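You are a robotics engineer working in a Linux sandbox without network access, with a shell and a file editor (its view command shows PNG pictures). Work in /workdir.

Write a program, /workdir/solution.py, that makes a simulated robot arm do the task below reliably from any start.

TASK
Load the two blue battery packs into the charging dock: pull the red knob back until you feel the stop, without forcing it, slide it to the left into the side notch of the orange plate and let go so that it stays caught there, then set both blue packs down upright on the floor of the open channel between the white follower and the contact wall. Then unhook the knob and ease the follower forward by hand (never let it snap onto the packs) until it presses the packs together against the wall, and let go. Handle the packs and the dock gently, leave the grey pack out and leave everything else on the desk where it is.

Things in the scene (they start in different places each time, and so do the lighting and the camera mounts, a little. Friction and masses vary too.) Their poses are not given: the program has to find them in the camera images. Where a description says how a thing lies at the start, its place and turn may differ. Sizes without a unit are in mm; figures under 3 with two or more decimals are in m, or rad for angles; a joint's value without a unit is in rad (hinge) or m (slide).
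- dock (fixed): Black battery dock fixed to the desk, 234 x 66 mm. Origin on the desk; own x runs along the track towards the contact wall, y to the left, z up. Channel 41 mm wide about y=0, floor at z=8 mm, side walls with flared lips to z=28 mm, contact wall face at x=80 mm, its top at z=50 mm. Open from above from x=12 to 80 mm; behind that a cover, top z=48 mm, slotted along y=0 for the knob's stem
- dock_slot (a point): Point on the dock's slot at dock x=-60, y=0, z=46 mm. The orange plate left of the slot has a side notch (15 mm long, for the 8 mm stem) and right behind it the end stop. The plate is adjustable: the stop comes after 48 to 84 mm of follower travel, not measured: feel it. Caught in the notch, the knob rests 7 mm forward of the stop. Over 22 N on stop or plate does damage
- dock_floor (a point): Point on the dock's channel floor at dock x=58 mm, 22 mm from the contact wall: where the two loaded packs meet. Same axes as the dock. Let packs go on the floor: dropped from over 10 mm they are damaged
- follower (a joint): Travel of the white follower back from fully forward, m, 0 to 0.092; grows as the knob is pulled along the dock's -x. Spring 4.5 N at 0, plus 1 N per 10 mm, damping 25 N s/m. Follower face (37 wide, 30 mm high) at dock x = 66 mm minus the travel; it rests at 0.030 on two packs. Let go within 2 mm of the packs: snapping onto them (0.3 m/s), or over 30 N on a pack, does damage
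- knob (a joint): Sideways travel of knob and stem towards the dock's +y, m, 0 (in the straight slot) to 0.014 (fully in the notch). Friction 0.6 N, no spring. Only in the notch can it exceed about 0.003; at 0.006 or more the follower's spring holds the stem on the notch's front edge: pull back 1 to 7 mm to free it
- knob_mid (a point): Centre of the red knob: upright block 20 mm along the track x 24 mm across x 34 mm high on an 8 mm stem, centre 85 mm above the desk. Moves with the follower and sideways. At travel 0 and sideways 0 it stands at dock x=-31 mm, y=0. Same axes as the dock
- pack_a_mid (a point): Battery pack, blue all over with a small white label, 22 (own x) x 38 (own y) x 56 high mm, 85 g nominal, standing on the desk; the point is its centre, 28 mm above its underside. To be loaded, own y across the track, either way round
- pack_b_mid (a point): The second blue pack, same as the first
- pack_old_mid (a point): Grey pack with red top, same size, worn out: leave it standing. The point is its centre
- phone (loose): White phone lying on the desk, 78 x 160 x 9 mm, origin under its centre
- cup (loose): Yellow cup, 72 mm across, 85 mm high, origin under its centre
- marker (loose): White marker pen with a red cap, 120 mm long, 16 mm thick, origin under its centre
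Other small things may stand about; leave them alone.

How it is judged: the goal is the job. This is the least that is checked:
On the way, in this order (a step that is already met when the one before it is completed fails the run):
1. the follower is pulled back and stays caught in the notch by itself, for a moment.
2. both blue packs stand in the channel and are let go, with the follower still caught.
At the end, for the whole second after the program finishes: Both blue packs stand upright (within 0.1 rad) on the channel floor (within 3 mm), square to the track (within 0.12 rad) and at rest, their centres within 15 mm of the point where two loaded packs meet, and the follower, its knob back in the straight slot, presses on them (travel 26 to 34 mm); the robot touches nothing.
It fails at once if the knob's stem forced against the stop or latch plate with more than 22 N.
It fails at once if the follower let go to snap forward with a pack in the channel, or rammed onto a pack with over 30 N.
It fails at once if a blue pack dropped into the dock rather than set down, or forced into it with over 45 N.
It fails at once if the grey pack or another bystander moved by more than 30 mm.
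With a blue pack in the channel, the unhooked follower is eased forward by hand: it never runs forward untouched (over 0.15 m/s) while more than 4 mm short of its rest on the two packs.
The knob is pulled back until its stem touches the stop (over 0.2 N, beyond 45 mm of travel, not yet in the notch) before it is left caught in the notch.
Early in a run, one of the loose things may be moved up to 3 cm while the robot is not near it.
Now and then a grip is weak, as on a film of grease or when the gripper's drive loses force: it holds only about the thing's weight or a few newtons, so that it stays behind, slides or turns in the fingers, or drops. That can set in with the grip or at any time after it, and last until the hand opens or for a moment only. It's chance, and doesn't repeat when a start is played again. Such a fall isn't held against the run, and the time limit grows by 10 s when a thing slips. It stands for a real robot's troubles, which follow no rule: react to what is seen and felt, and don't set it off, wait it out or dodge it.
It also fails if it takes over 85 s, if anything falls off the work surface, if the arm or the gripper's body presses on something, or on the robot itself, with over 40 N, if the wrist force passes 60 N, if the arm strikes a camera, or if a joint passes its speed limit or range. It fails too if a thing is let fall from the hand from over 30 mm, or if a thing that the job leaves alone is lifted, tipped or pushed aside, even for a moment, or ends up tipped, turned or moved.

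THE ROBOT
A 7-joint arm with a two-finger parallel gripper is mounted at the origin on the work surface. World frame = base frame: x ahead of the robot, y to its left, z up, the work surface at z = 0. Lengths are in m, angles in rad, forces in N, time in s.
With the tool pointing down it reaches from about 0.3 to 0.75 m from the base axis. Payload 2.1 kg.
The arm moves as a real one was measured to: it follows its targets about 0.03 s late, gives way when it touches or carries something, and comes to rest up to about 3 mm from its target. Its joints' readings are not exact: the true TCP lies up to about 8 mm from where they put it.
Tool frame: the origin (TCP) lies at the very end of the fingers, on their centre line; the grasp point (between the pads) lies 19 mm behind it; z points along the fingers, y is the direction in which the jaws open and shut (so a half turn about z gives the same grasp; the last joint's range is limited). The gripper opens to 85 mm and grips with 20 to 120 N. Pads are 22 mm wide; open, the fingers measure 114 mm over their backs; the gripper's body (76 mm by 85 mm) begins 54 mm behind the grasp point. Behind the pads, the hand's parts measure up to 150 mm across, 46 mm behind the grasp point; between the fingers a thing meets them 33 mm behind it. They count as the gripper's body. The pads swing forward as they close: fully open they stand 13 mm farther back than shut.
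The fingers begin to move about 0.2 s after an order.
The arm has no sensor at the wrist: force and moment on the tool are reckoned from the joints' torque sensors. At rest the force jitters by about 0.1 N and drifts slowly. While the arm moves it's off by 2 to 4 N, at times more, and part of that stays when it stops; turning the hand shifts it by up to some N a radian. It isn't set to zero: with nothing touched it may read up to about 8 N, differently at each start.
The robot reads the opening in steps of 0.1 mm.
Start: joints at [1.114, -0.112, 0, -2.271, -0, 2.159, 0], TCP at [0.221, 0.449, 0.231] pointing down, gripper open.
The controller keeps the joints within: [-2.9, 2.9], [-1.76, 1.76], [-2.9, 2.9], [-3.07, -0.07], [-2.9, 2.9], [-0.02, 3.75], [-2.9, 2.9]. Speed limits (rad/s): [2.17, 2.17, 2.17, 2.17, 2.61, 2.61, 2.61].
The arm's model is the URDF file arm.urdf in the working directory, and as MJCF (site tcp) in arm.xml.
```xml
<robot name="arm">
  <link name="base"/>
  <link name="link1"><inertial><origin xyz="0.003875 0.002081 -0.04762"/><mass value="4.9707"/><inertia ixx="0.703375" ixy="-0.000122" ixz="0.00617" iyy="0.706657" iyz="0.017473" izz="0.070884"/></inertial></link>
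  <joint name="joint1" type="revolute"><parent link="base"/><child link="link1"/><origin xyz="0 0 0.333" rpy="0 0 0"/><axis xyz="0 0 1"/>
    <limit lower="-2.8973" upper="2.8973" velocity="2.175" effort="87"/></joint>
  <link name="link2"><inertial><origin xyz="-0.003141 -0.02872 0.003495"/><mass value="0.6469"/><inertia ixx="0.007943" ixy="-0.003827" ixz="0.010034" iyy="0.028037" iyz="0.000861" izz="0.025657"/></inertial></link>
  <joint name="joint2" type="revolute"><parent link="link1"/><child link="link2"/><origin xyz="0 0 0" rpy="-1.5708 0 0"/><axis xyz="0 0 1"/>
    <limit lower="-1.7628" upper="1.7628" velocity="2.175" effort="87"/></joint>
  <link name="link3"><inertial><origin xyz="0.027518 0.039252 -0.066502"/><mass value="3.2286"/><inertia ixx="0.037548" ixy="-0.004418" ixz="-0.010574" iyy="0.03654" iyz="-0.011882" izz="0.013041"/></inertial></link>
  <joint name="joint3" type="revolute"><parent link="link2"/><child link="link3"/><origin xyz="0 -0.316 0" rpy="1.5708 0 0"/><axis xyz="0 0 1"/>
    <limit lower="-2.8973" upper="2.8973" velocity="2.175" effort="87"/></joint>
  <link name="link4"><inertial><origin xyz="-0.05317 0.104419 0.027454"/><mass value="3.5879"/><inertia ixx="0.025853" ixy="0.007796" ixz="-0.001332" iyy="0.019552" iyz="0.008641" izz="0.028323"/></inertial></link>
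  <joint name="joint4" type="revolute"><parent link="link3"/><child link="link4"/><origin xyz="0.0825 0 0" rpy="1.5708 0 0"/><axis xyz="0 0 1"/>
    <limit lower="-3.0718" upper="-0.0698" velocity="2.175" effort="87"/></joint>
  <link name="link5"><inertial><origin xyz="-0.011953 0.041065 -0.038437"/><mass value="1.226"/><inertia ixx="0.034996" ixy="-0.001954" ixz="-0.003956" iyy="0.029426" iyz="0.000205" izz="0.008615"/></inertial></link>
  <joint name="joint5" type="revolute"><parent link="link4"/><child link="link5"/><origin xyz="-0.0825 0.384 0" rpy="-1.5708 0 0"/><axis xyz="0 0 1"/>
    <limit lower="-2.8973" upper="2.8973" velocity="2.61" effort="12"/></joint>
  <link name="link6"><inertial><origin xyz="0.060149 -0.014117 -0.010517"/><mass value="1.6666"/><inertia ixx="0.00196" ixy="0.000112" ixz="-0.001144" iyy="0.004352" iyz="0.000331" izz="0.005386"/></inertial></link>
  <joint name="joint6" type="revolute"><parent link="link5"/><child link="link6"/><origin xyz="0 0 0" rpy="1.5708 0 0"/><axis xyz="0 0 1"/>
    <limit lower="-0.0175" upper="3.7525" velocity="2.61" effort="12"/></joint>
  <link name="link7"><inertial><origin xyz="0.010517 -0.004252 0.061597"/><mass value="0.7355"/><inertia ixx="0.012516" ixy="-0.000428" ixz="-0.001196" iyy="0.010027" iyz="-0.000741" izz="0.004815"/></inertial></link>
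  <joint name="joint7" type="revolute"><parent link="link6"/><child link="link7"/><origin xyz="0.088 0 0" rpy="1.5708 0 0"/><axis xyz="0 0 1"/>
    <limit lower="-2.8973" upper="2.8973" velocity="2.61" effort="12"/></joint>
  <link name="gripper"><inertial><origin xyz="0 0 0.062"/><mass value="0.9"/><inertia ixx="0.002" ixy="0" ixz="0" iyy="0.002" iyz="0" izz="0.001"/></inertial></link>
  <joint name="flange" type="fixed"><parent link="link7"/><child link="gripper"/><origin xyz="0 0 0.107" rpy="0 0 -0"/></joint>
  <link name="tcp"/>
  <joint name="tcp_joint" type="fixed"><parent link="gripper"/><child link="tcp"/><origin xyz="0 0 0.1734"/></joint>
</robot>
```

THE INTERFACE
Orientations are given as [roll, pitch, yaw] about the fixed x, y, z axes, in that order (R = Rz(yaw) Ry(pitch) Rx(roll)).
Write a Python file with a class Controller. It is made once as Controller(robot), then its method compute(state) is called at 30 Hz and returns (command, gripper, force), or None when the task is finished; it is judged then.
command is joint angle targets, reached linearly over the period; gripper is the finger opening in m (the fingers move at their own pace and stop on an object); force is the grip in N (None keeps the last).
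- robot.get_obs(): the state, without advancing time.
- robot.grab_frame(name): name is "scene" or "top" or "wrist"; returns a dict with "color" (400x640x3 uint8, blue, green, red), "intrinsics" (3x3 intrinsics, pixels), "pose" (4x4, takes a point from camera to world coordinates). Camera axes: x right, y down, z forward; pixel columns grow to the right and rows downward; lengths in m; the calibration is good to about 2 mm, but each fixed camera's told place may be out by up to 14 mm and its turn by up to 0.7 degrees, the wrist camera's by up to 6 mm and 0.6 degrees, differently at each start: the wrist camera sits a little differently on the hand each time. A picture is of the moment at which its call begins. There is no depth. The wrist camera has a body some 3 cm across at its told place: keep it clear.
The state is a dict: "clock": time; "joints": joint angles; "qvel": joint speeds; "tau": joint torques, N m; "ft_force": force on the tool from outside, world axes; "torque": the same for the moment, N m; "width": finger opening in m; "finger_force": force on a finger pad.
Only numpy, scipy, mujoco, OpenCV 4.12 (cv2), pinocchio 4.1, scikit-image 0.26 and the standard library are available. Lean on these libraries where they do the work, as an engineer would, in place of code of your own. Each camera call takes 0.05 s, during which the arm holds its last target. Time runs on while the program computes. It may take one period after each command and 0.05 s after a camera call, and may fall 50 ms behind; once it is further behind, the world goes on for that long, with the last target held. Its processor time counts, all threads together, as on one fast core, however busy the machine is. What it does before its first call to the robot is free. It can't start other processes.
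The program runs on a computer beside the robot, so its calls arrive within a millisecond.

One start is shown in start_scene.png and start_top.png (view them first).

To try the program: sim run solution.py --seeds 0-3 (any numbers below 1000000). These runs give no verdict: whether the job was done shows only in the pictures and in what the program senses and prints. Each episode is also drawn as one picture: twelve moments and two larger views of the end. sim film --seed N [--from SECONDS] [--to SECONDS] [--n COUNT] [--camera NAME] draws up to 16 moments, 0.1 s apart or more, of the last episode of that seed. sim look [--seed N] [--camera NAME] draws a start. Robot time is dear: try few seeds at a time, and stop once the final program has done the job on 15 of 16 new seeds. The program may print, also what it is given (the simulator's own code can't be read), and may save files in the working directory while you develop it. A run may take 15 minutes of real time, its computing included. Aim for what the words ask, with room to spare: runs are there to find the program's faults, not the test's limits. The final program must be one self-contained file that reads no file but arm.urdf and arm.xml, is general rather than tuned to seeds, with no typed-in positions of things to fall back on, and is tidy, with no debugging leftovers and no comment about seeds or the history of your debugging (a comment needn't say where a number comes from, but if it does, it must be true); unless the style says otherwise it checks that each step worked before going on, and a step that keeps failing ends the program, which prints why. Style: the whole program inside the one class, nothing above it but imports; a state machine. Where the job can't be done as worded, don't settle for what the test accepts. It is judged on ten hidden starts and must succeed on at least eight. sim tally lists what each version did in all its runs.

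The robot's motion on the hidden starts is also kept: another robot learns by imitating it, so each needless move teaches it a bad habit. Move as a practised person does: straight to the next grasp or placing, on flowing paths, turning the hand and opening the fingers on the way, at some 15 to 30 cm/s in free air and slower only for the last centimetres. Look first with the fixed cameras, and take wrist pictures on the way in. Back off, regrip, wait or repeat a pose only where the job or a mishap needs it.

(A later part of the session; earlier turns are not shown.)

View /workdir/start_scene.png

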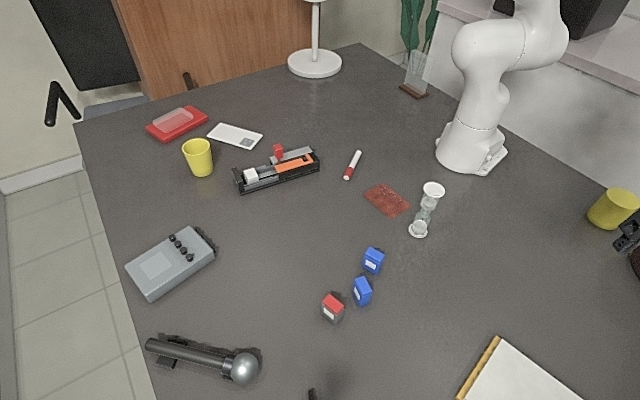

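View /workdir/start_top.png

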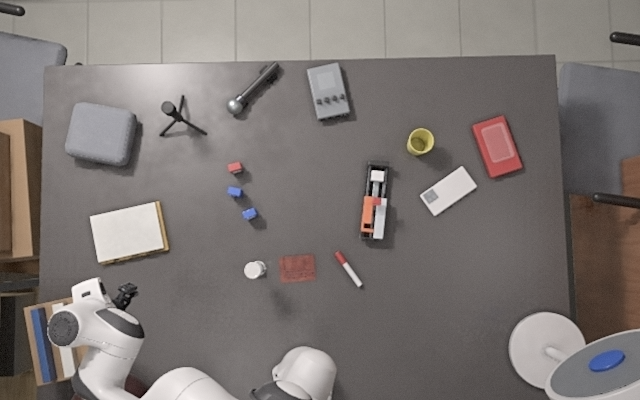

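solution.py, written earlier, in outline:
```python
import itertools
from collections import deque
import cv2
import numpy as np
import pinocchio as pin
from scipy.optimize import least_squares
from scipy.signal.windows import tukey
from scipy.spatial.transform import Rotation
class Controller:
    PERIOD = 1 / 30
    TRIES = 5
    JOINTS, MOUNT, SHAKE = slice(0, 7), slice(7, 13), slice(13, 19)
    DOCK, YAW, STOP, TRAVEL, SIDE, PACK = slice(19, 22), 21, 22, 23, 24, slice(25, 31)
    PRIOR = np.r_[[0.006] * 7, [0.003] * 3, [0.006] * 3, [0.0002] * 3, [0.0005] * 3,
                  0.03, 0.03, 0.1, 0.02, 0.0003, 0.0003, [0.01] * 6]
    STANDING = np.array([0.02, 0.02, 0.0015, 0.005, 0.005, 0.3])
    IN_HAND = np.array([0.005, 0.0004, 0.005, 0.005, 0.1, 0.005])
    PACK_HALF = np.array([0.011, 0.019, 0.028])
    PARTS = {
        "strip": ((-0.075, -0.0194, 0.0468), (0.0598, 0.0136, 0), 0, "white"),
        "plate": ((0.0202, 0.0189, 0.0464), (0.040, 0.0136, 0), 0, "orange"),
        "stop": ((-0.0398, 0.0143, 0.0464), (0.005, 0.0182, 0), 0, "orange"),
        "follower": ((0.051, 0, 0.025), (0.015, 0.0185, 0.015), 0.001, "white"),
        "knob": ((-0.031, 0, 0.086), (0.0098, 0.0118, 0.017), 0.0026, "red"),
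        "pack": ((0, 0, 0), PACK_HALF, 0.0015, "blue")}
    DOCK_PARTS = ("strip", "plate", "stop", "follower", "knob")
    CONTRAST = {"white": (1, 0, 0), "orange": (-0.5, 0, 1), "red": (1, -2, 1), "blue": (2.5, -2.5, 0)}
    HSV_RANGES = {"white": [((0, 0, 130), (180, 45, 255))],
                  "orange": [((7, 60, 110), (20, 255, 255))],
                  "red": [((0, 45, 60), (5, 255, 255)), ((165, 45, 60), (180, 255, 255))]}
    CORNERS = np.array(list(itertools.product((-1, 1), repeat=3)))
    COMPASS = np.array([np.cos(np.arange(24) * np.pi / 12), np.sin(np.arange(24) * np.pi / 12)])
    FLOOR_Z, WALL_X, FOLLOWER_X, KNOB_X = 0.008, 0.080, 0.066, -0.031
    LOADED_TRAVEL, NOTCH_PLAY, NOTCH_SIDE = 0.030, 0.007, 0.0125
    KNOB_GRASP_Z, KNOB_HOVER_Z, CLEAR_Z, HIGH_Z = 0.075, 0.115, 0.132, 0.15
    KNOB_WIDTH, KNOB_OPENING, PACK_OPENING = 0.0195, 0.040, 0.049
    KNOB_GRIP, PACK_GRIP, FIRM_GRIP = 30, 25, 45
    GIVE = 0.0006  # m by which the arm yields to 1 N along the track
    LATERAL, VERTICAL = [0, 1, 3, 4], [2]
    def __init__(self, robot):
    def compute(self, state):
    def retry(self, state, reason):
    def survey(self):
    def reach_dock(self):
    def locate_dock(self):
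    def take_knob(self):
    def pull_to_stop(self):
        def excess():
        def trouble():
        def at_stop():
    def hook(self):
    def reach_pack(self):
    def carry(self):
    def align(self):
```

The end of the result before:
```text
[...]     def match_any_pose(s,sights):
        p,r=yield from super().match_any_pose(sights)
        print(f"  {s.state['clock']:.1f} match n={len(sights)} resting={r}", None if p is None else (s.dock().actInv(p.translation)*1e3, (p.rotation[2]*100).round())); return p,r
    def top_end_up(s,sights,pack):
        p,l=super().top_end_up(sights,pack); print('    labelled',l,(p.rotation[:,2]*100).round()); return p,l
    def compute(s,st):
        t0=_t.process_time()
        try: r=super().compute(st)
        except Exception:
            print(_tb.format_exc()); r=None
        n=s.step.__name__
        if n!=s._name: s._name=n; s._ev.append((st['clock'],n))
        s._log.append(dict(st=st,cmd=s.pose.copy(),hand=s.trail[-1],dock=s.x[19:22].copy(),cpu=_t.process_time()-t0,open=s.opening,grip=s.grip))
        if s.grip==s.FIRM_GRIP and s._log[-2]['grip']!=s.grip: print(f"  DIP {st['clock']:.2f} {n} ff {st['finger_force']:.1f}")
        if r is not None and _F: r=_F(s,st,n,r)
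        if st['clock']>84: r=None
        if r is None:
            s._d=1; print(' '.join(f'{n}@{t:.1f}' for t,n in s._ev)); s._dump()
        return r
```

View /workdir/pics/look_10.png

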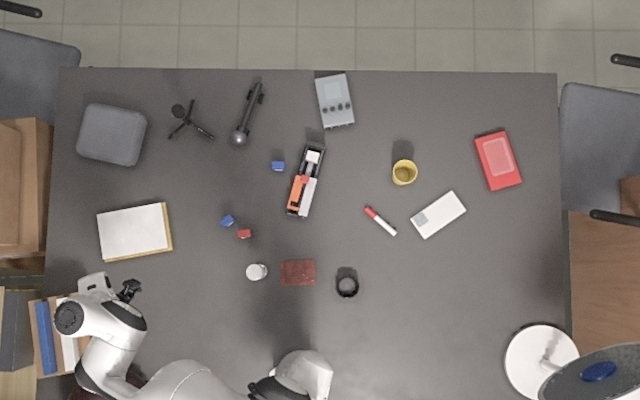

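```bash
cd /workdir && cat > dev/hg.py <<'E'
import sys,pickle,cv2,numpy as np
sys.path.insert(0,'.')
d=pickle.load(open('data/start0.pkl','rb'))
a=cv2.resize(d['scene']['color'],None,fx=2,fy=2);b=cv2.resize(d['top']['color'],None,fx=2,fy=2)
cv2.imwrite('pics/m.png',np.vstack([a,b]))
ims=[cv2.imread(f'pics/look_{i}.png')[120:310,150:370] for i in range(6,66)]
cv2.imwrite('pics/m2.png',np.vstack([np.hstack(ims[i*10:i*10+10]) for i in range(6)]))
E
python dev/hg.py
```

View /workdir/pics/m.png

View /workdir/pics/m2.png

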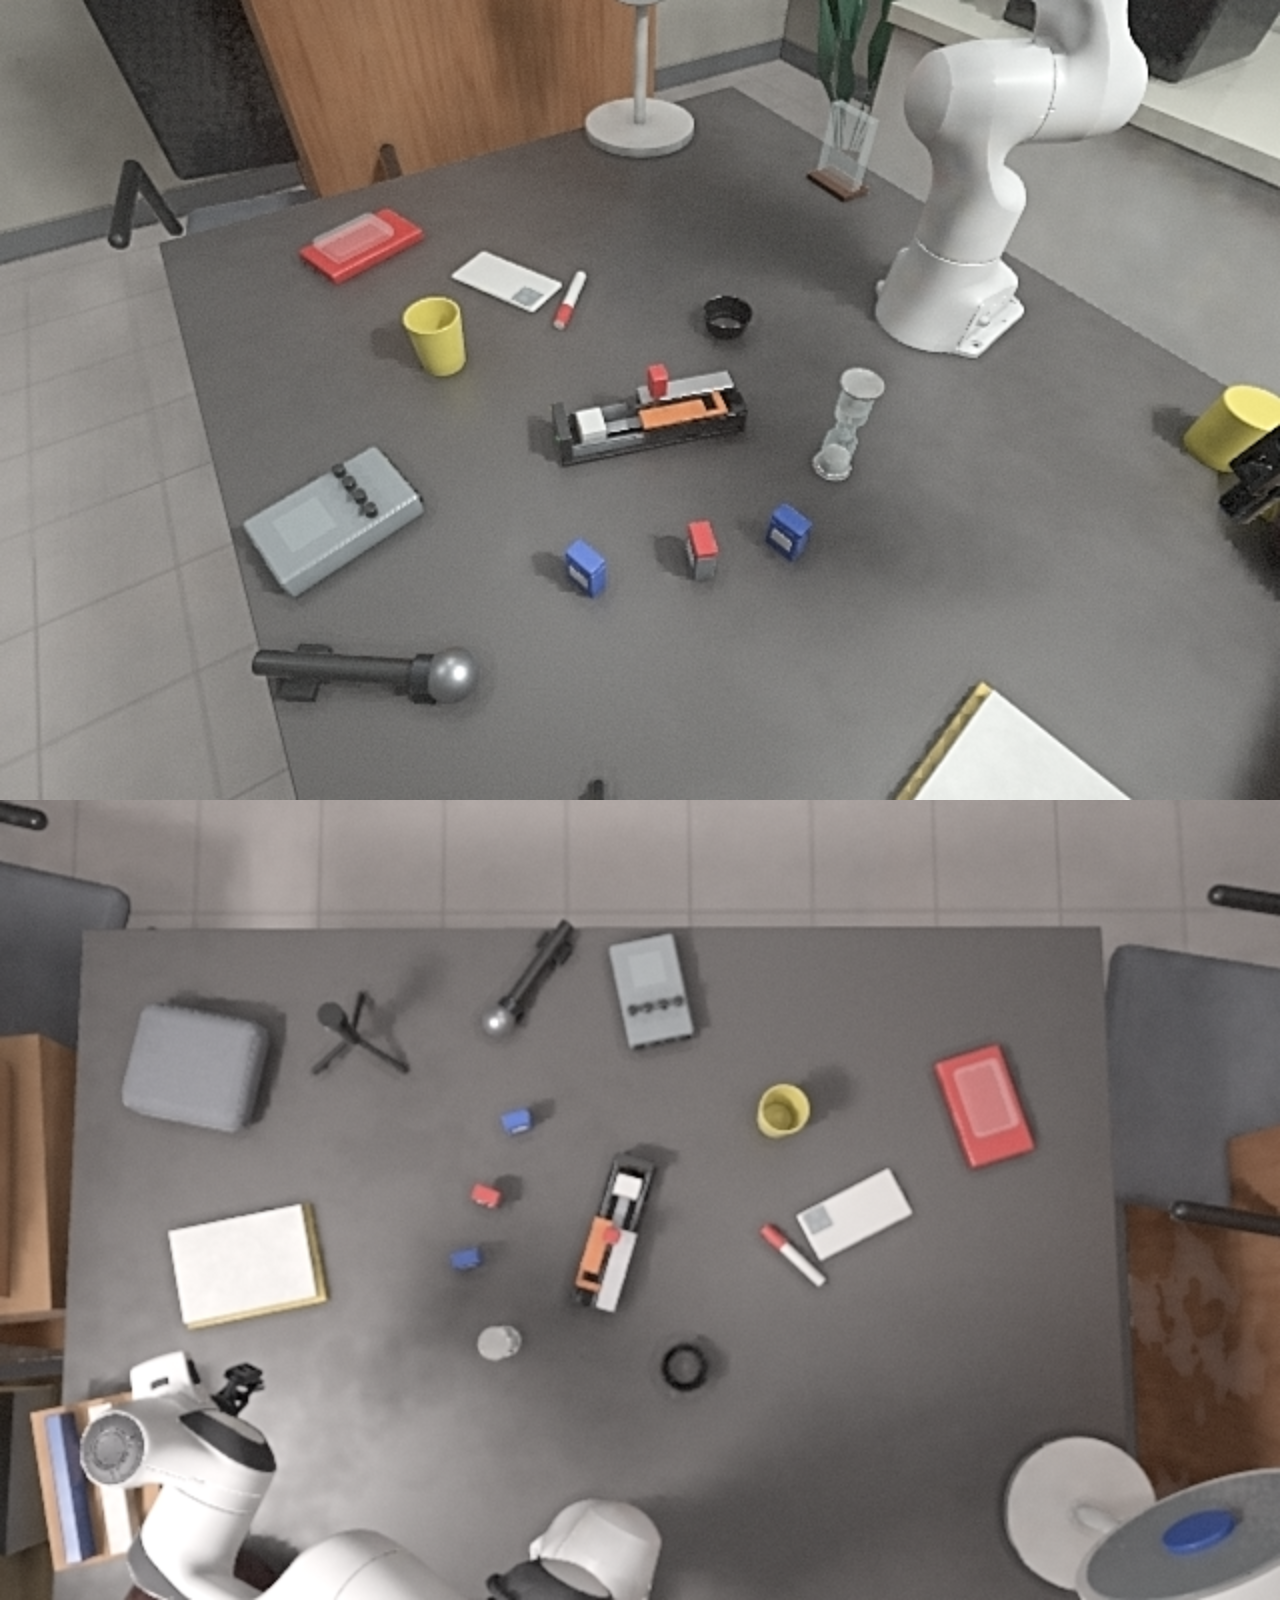

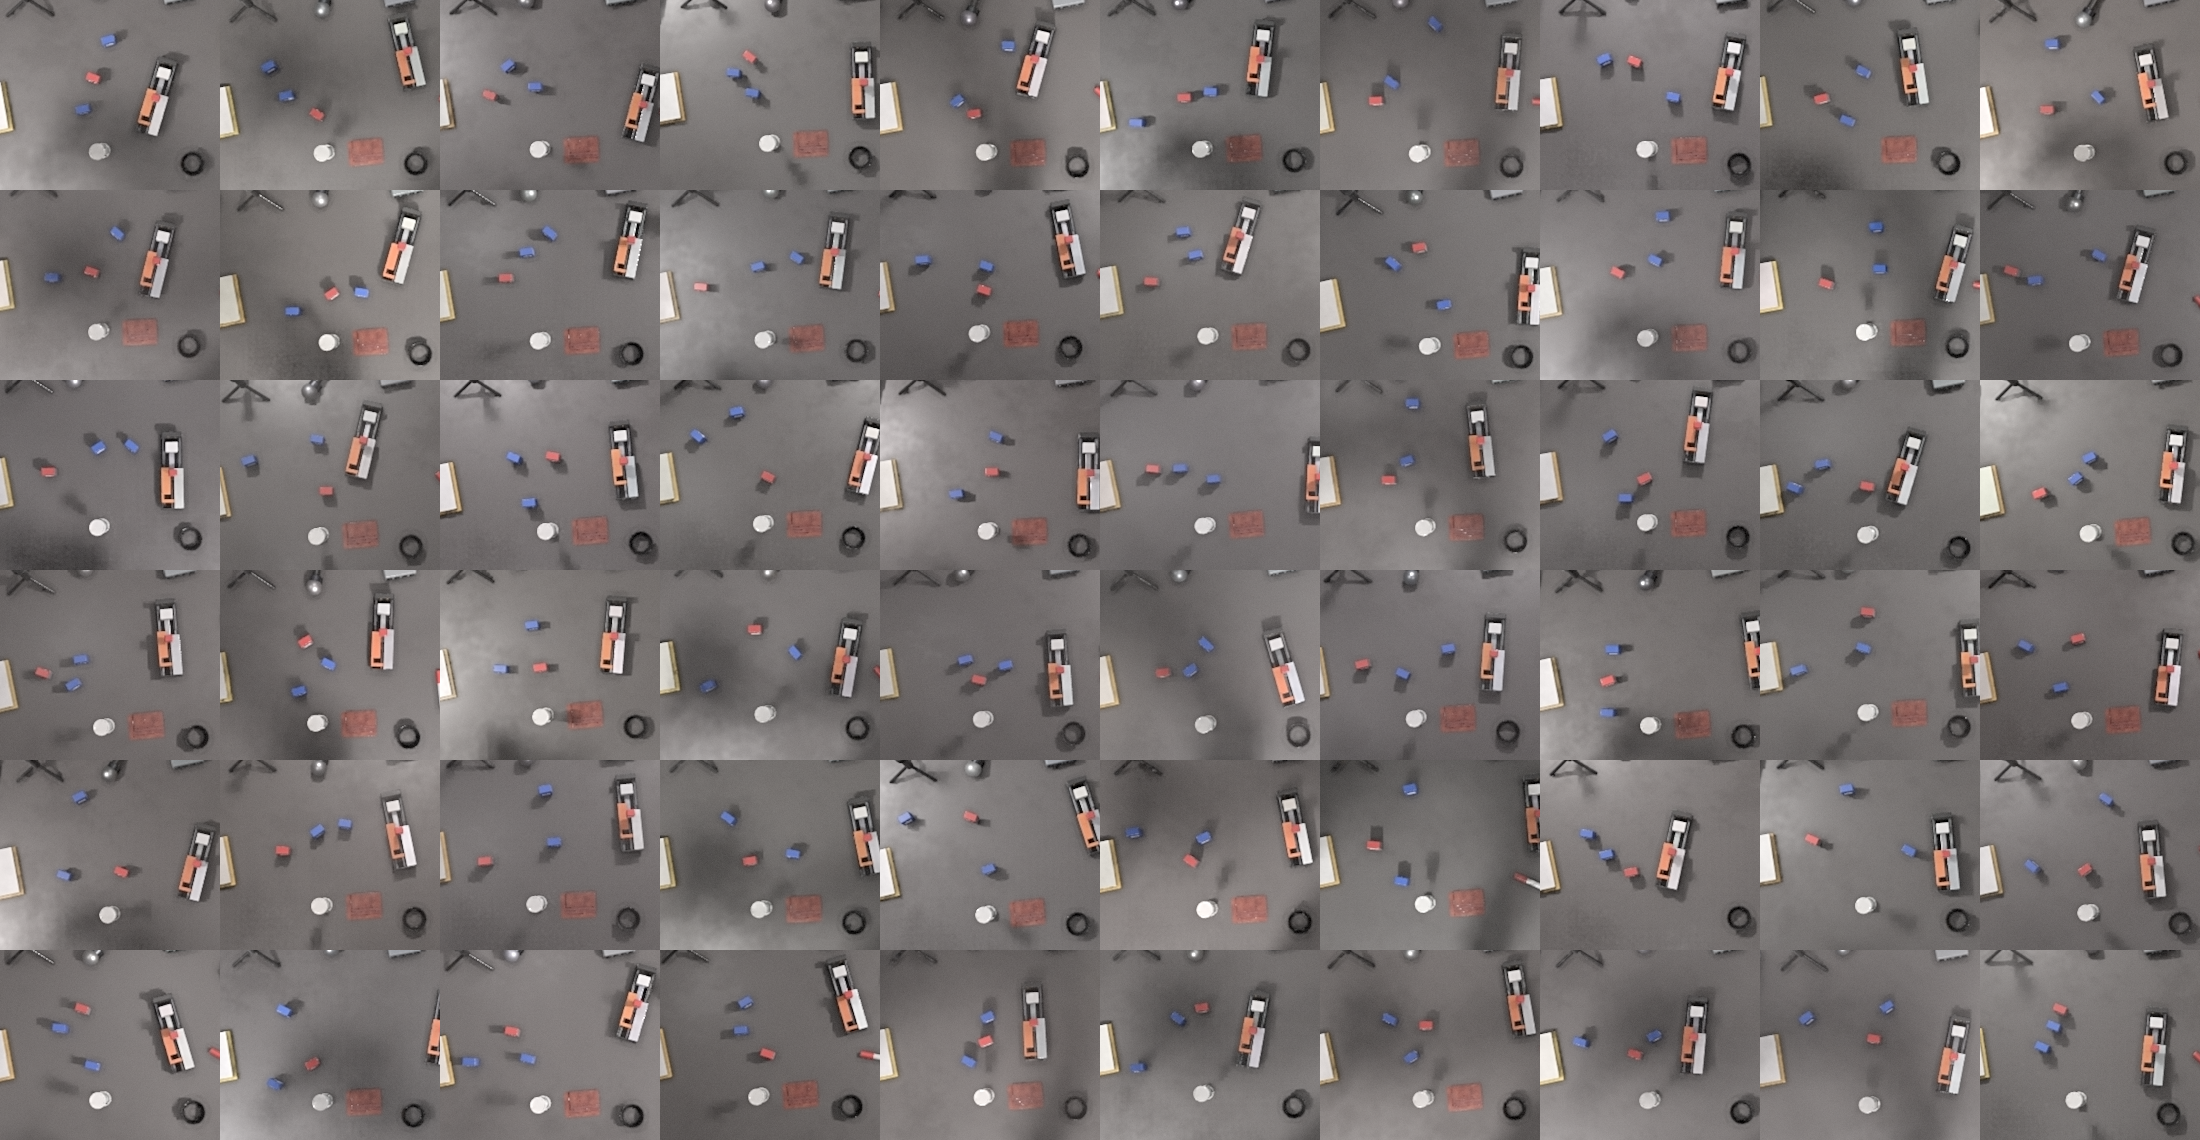

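```bash
cd /workdir && cat > dev/hg.py <<'E'
import sys,pickle,cv2,numpy as np
sys.path.insert(0,'.')
from solution import *
np.set_printoptions(precision=0,suppress=True,linewidth=200)
d=pickle.load(open('data/start0.pkl','rb'))
def ray(f,uv):
    T=np.array(f['pose']);return T[:3,3],T[:3,:3]@np.linalg.solve(f['intrinsics'],[*uv,1])
o1,r1=ray(d['scene'],(862/2,383/2));o2,r2=ray(d['top'],(496/2,(1343-800)/2))
s=np.linalg.lstsq(np.c_[r1,-r2],o2-o1,rcond=None)[0];top=o1+s[0]*r1;print('top',top*1e3,(o2+s[1]*r2)*1e3,'radius',9*s[1]/d['top']['intrinsics'][0][0]*1e3)
class R:
    def get_obs(s): return d['st']
    def grab_frame(s,n): return dict(d['top'],color=s.im)
r=R();out=[]
for i in range(6,66):
    r.im=cv2.imread(f'pics/look_{i}.png');c=Controller(r);v=c.picture('top');c.find_dock(v);P=c.find_standing_packs(v)
    w=c.mask(v['image'],'white')[245:295,230:280];w=cv2.morphologyEx(w,cv2.MORPH_OPEN,np.ones((9,9)))
    if w.sum()==0: continue
    ys,xs=np.nonzero(w);h=c.on_plane(v,(xs.mean()+230,ys.mean()+245),top[2])
    for p in P:
        c.packs=[p];g=c.at_pack(0);l=pin.rpy.rpyToMatrix(0,0,g[3]).T@(h-g[:3])
        box=lambda a,b:np.hypot(max(abs(l[0])-a,0),max(abs(l[1])-b,0))-0.027
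        out.append((min(box(.038,.043),box(.02,.07))*1e3,i,l[0]*1e3,l[1]*1e3,np.degrees(g[3])))
for o in sorted(out)[:10]:print(np.array(o))
E
python dev/hg.py
```

```text
top [309. 138. 165.] [314. 131. 165.] radius 24.56566530994975
[ 22.  33. -78. -72.   5.]
[ 23.  56. -81. -69. -19.]
[ 24.  28. -87. -55.   7.]
[  29.   60.  -32. -124.  -47.]
[  39.   37. -104.  -48.   12.]
[  42.   43.  -33. -138.   -0.]
[  42.   42.  -45. -135.  -48.]
[  44.   45. -108.  -56.   12.]
[  47.   22. -112.   46.    8.]
[  50.   50. -111.   68.   33.]
```

```bash
cd /workdir && cat > dev/hg2.py <<'E'
import sys,pickle,cv2,numpy as np
sys.path.insert(0,'.')
from solution import *
np.set_printoptions(precision=0,suppress=True,linewidth=200)
d=pickle.load(open('data/start0.pkl','rb'))
class R:
    def get_obs(s): return d['st']
    def grab_frame(s,n): return dict(d['top'],color=s.im)
def T(*a,**k):
    yield
    return True
class C(Controller):
    look_at_pack=T
    def lost(s): return False
    def take_pack(s,a):
        yield from s.wait(.5); s.held=s.as_pose(s.goal).inverse()*s.packs[0]
        if s.held.rotation[0,0]<0: s.held=pin.SE3(s.held.rotation*(-1,-1,1),s.held.translation)
    def inverse(s,t,q): return q
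H=.165
def clear(pose,h,held):
    l=pin.rpy.rpyToMatrix(0,0,pose[3]).T@(h-pose[:3]);best=1
    for a,b,z in [(.011,.039,0),(.02,.055,.04),(.02,.07,.06),(.038,.043,.073)]+[(.011,.019,-.029)]*held:
        r=np.hypot(max(abs(l[0])-a,0),max(abs(l[1])-b,0))-.026; dz=pose[2]+z-H
        best=min(best,np.hypot(r,dz) if r>0 and dz>0 else max(r,dz))
    return best
def trial(c,h):
    c.state=dict(d['st'],finger_force=25);c.q=np.array(d['st']['joints']);c.trimming=False
    c.x[c.TRAVEL]=c.x[c.STOP]-.007;c.x[c.SIDE]=.0125
    c.goal=c.pose=c.at_knob(c.KNOB_GRASP_Z);c.go(c.at_height(c.HIGH_Z),.85)
    c.packs.sort(key=lambda p:np.linalg.norm(p.translation[:2]-c.goal[:2]));res=[]
    for k in range(2):
        for n,g in (('reach',c.reach_pack),('carry',c.carry)):
            m=1
            for _ in g(): c.advance(); m=min(m,clear(c.pose,h,n=='carry'))
            res.append(m*1e3)
        c.moves=[];c.goal=c.pose=c.at_slot(0);c.go(c.at_height(c.CLEAR_Z),.95);c.loaded.append(c.slot(0));c.packs.pop(0)
    return res
r=R();out=[];docks=[];packs=[]
for i in range(6,66):
    r.im=cv2.imread(f'pics/look_{i}.png');c=C(r)
    for _ in c.survey():pass
    v=c.overview
    w=c.mask(v['image'],'white')[245:295,230:280];w=cv2.morphologyEx(w,cv2.MORPH_OPEN,np.ones((9,9)))
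    if w.sum()==0: continue
    ys,xs=np.nonzero(w);h=c.on_plane(v,(xs.mean()+230,ys.mean()+245),H)
    s=np.array([.311,.135,H])-h;s[2]=0
    docks.append(c.x[19:23]+np.r_[s[:2],0,0]);packs.append([pin.SE3(p.rotation,p.translation+s) for p in c.packs])
    res=trial(c,h);out.append((min(res),i,*res))
for o in sorted(out)[:8]:print(np.array(o))
if len(sys.argv)>1:
    rng=np.random.default_rng(0);o=[]
    for k in range(500):
        c.loaded=[];c.moves=[];c.x[19:23]=docks[rng.integers(len(docks))];c.packs=list(packs[rng.integers(len(packs))])
        o.append(min(trial(c,np.array([.311,.135,H]))))
    print('mixed',np.sort(o)[:20])
E
python dev/hg2.py 1
```

```text
[ 23.  33. 157. 223.  23.  23.]
[ 24.  56.  24.  24. 172. 162.]
[ 25.  28.  25.  25. 165. 164.]
[ 25.  43. 142. 177.  30.  25.]
[ 30.  60. 110. 170.  30.  30.]
[ 31.  46.  31.  62. 231. 214.]
[ 34.  57. 190. 239.  42.  34.]
[40. 37. 94. 94. 40. 40.]
mixed [-7. -5. -3. 17. 23. 23. 23. 23. 23. 23. 24. 24. 24. 24. 24. 24. 24. 24. 24. 24.]
```

```bash
cd /workdir && sim run solution.py --seeds 104-107 2>&1 | tail -60
```

```text
seed 104: ran (33.47 s)
  peaks (forces smoothed over 0.04 s; joint_speed as a share of its limit): {'wrist_N': 17.73, 'joint_speed': 0.73}
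  printed:
    Trying again: the grip is too weak to lift the pack.
    Both packs are loaded.
seed 105: ran (31.68 s)
  peaks (forces smoothed over 0.04 s; joint_speed as a share of its limit): {'wrist_N': 18.39, 'joint_speed': 0.73}
  printed:
    Trying again: the grip is too weak to lift the pack.
    Both packs are loaded.
seed 106: ran (31.55 s)
  peaks (forces smoothed over 0.04 s; joint_speed as a share of its limit): {'wrist_N': 16.91, 'joint_speed': 0.71}
  printed:
    Both packs are loaded.
seed 107: ran (29.58 s)
  peaks (forces smoothed over 0.04 s; joint_speed as a share of its limit): {'wrist_N': 14.77, 'joint_speed': 0.67}
  printed:
    Both packs are loaded.
seed 104 drawn, picture: /workdir/pics/film_36_104.png
seed 105 drawn, picture: /workdir/pics/film_36_105.png
seed 106 drawn, picture: /workdir/pics/film_36_106.png
seed 107 drawn, picture: /workdir/pics/film_36_107.png
4 run
```

View /workdir/pics/film_36_104.png

View /workdir/pics/film_36_105.png

View /workdir/pics/film_36_106.png

View /workdir/pics/film_36_107.png

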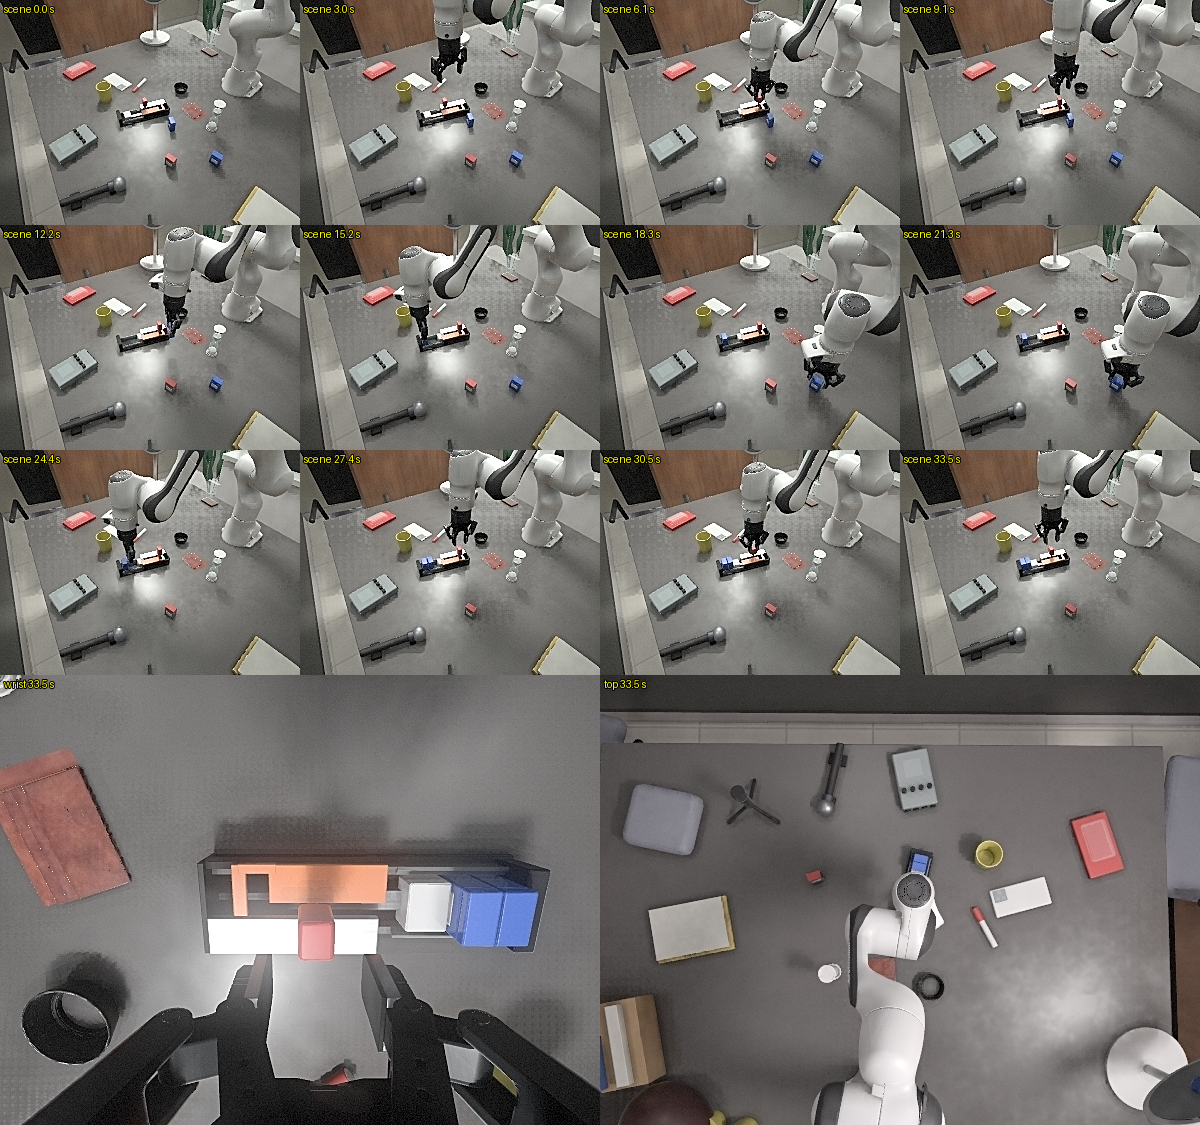

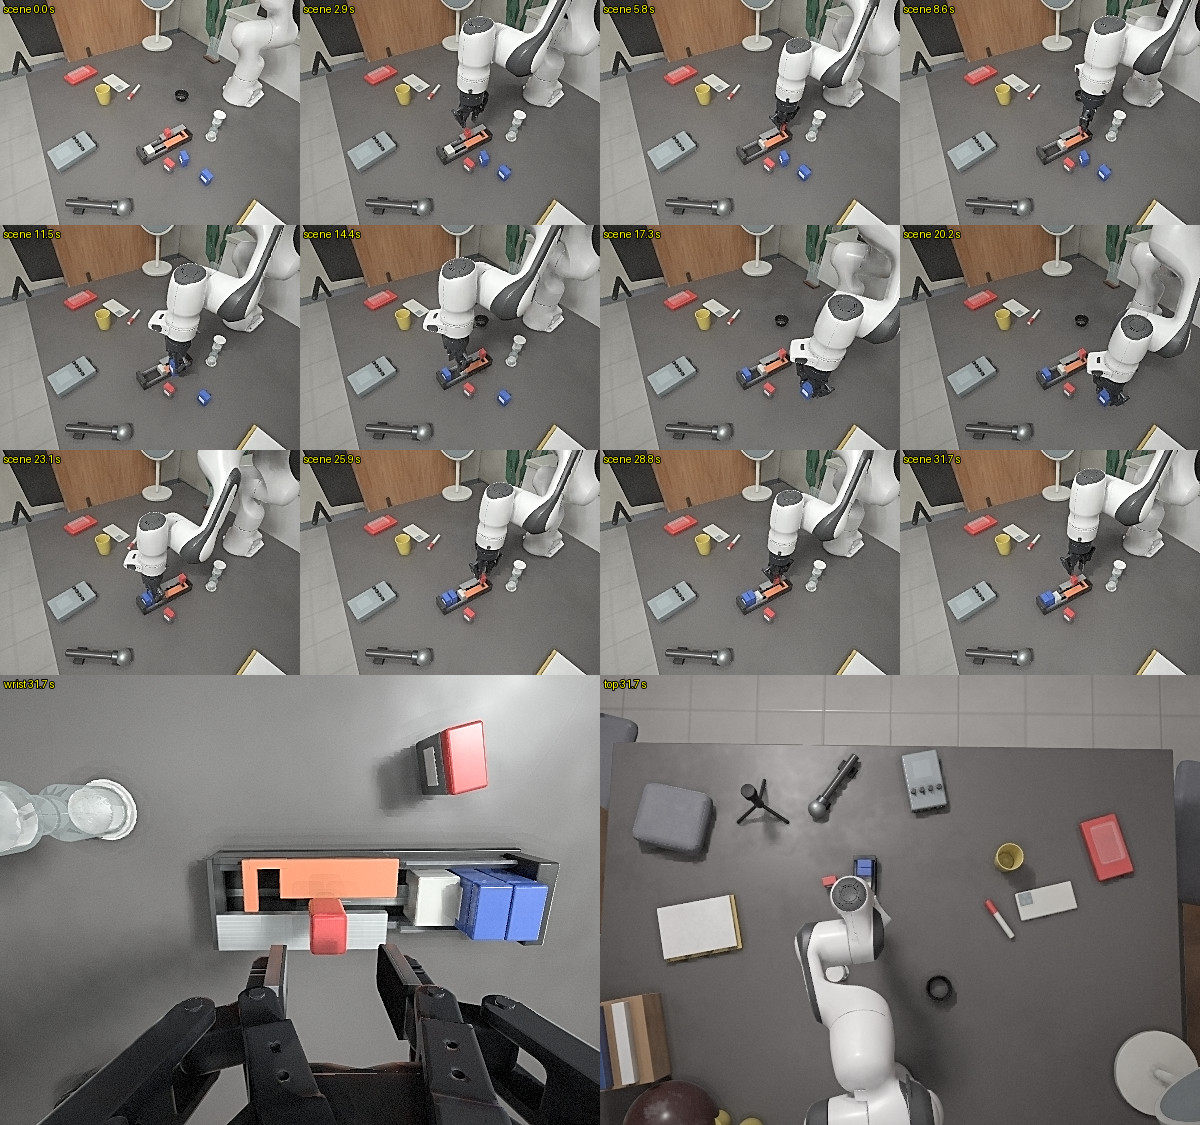

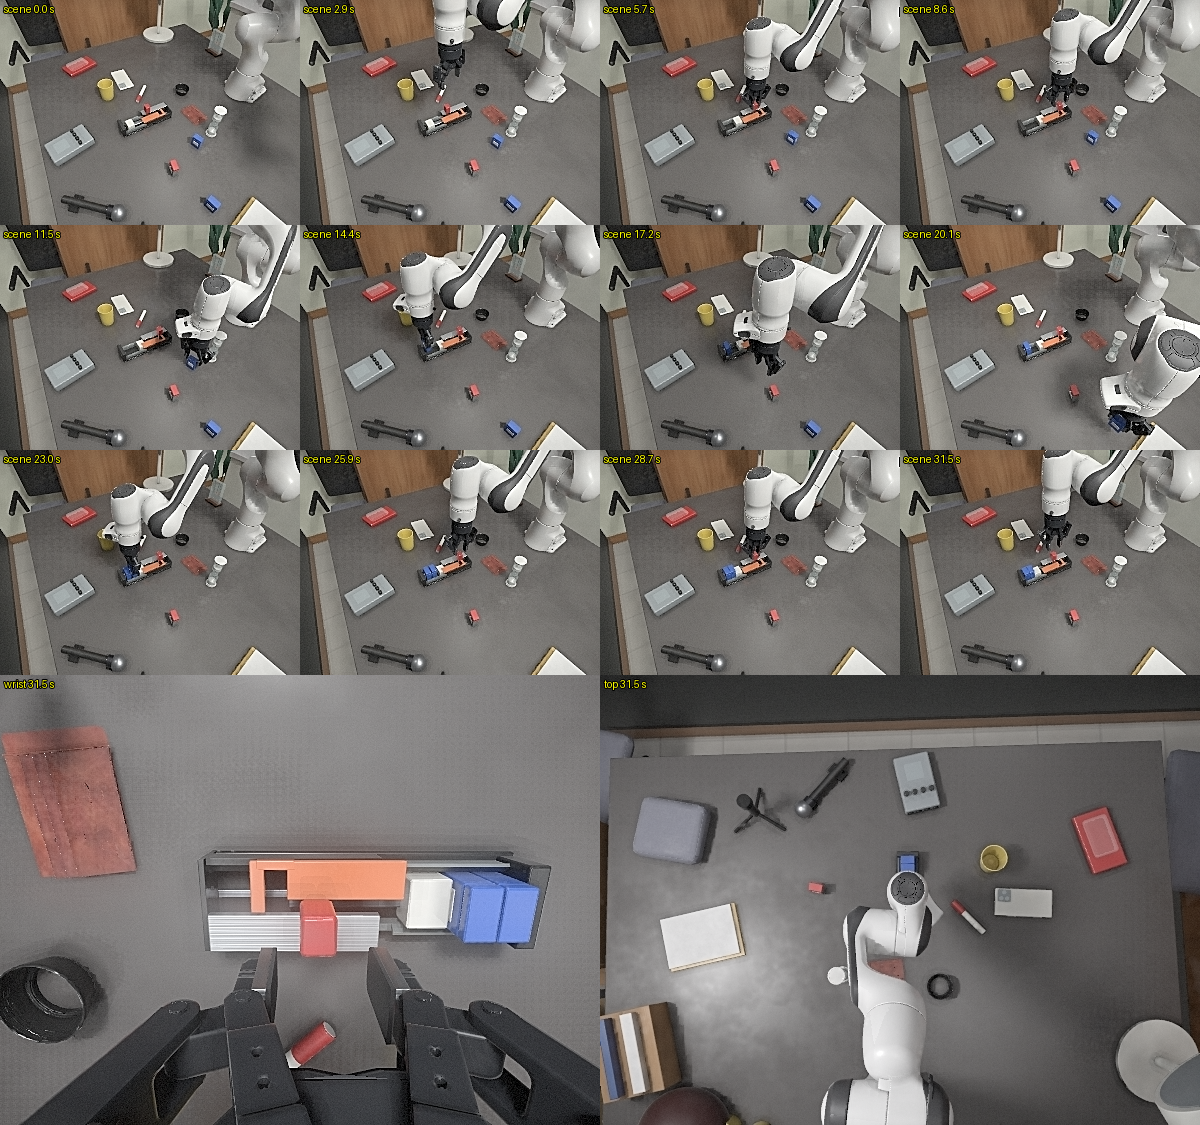

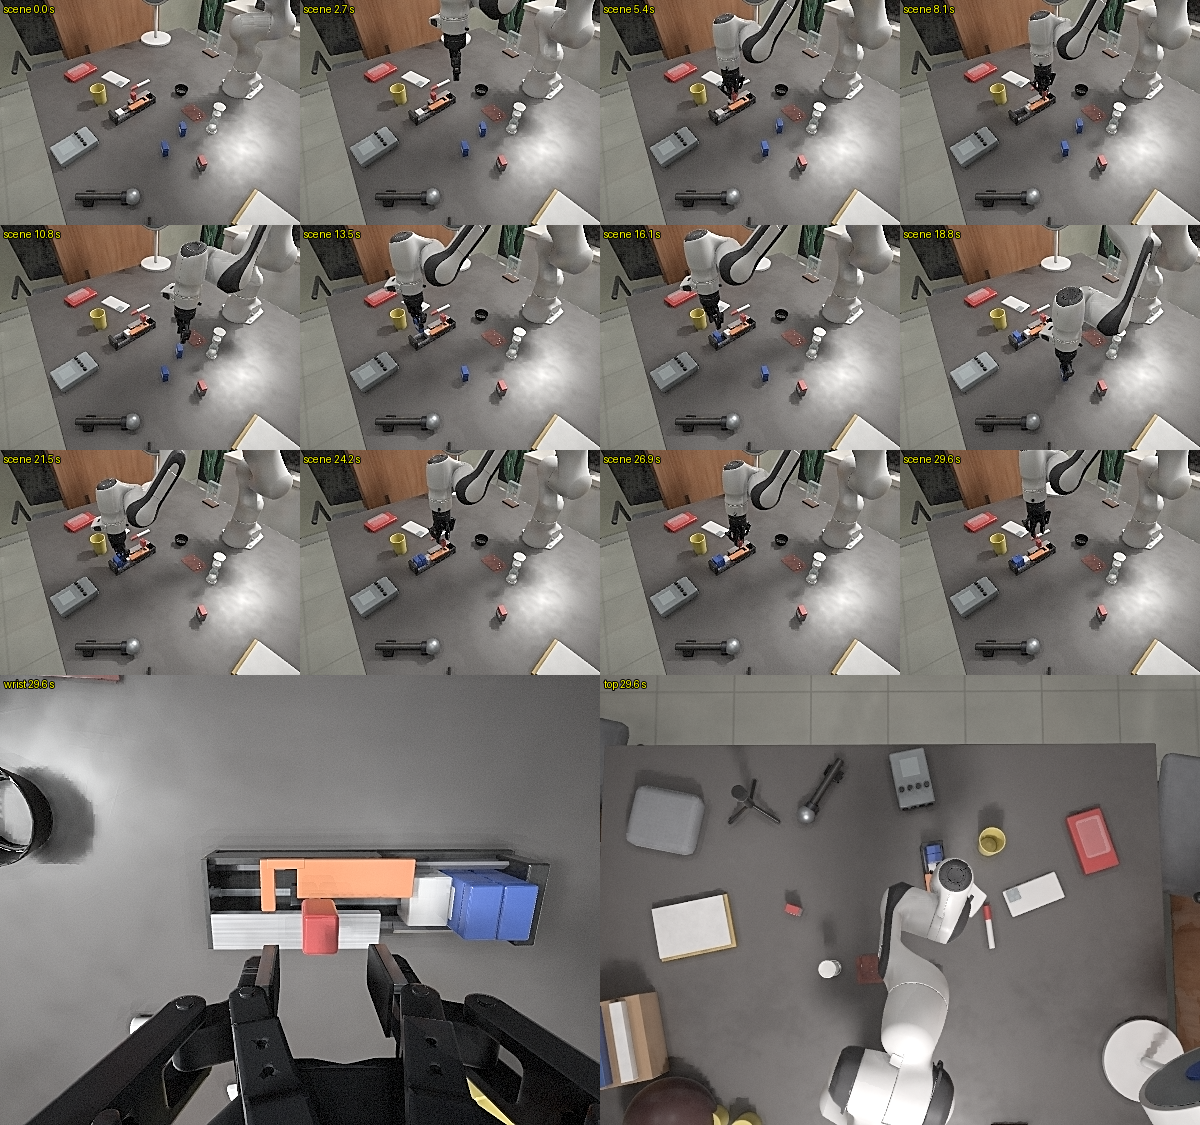

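```bash
cd /workdir && sim film --seed 104 --from 9.8 --to 12.4 --n 9 --camera wrist; sim film --seed 105 --from 9.2 --to 11.8 --n 9 --camera scene
```

```text
picture: /workdir/pics/part_1_104.png
picture: /workdir/pics/part_2_105.png
```

View /workdir/pics/part_1_104.png

View /workdir/pics/part_2_105.png

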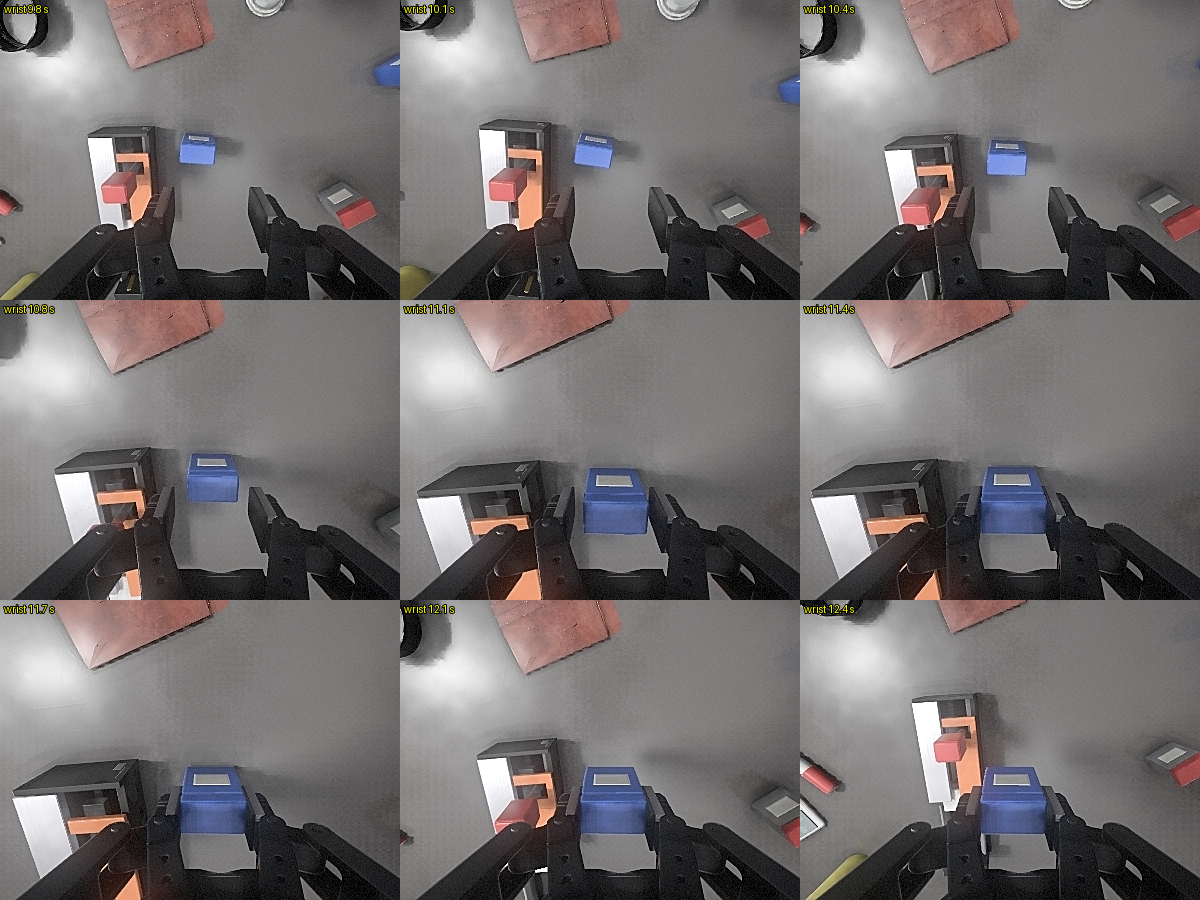

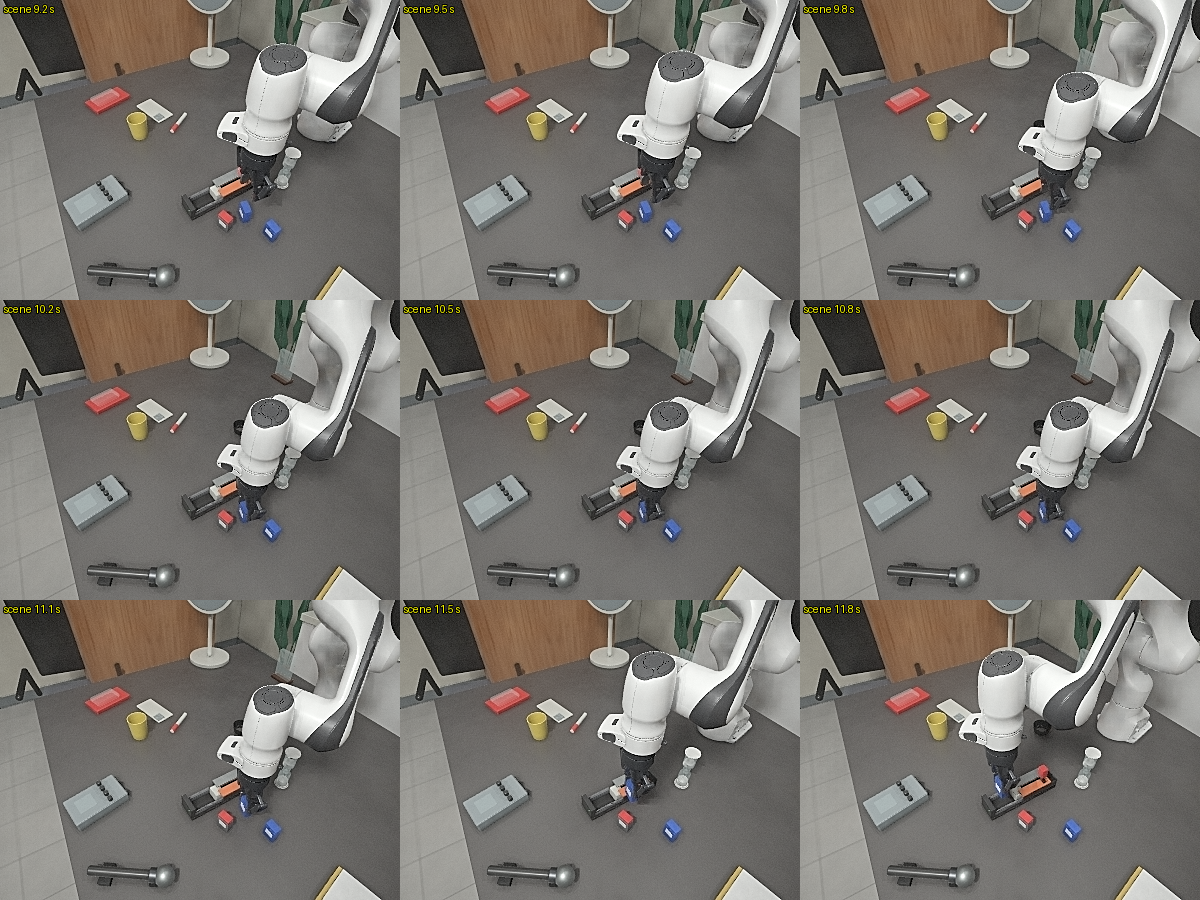

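```bash
cd /workdir && for s in 104 $(seq 200 299); do sim look --seed $s --camera top >/dev/null; done; cat > dev/kn.py <<'E'
import sys,pickle,cv2,numpy as np
sys.path.insert(0,'.')
from solution import *
np.set_printoptions(precision=0,suppress=True,linewidth=200)
d=pickle.load(open('data/start0.pkl','rb'))
class R:
    def get_obs(s): return d['st']
    def grab_frame(s,n): return dict(d['top'],color=s.im)
r=R();out=[];n=0
for i in [*range(6,66),104,*range(200,300)]:
    r.im=cv2.imread(f'pics/look_{i}.png');c=Controller(r);v=c.picture('top');ok=c.find_dock(v);P=c.find_standing_packs(v)
    if not ok or len(P)!=2: print('miss',i,ok,len(P));continue
    n+=1;c.x[c.TRAVEL]=c.x[c.STOP]-.007;c.x[c.SIDE]=.0125;k=c.at_knob(0)[:3]
    pts=k+np.array([(x,y,0) for x in np.linspace(-.01,.01,5) for y in np.linspace(-.012,.012,5)])@c.dock().rotation.T
    for p in P:
        c.packs=[p];g=c.at_pack(0);l=np.abs((pts-g[:3])@pin.rpy.rpyToMatrix(0,0,g[3]))
        m=np.hypot(np.maximum(l[:,0]-.014,0),np.maximum(l[:,1]-.069,0)).min()
        out.append((m*1e3,i,*(l.min(0)[:2]*1e3),*(c.dock().actInv(p.translation)[:2]*1e3)))
print(n)
for o in sorted(out)[:12]:print(np.array(o))
print(np.sort([o[-1] for o in out])[:15])
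E
python dev/kn.py
```

```text
[ WARN:0@4.223] global loadsave.cpp:275 findDecoder imread_('pics/look_200.png'): can't open/read file: check file path/integrity
Traceback (most recent call last):
  File "/workdir/dev/kn.py", line 11, in <module>
    r.im=cv2.imread(f'pics/look_{i}.png');c=Controller(r);v=c.picture('top');ok=c.find_dock(v);P=c.find_standing_packs(v)
                                                            ~~~~~~~~~^^^^^^^
  File "/workdir/solution.py", line 1083, in picture
    view = {"image": cv2.GaussianBlur(frame["color"], (0, 0), 0.7), "K": np.array(frame["intrinsics"]),
                     ~~~~~~~~~~~~~~~~^^^^^^^^^^^^^^^^^^^^^^^^^^^^^
cv2.error: OpenCV(4.12.0) /io/opencv/modules/imgproc/src/smooth.dispatch.cpp:618: error: (-215:Assertion failed) !_src.empty() in function 'GaussianBlur'
```

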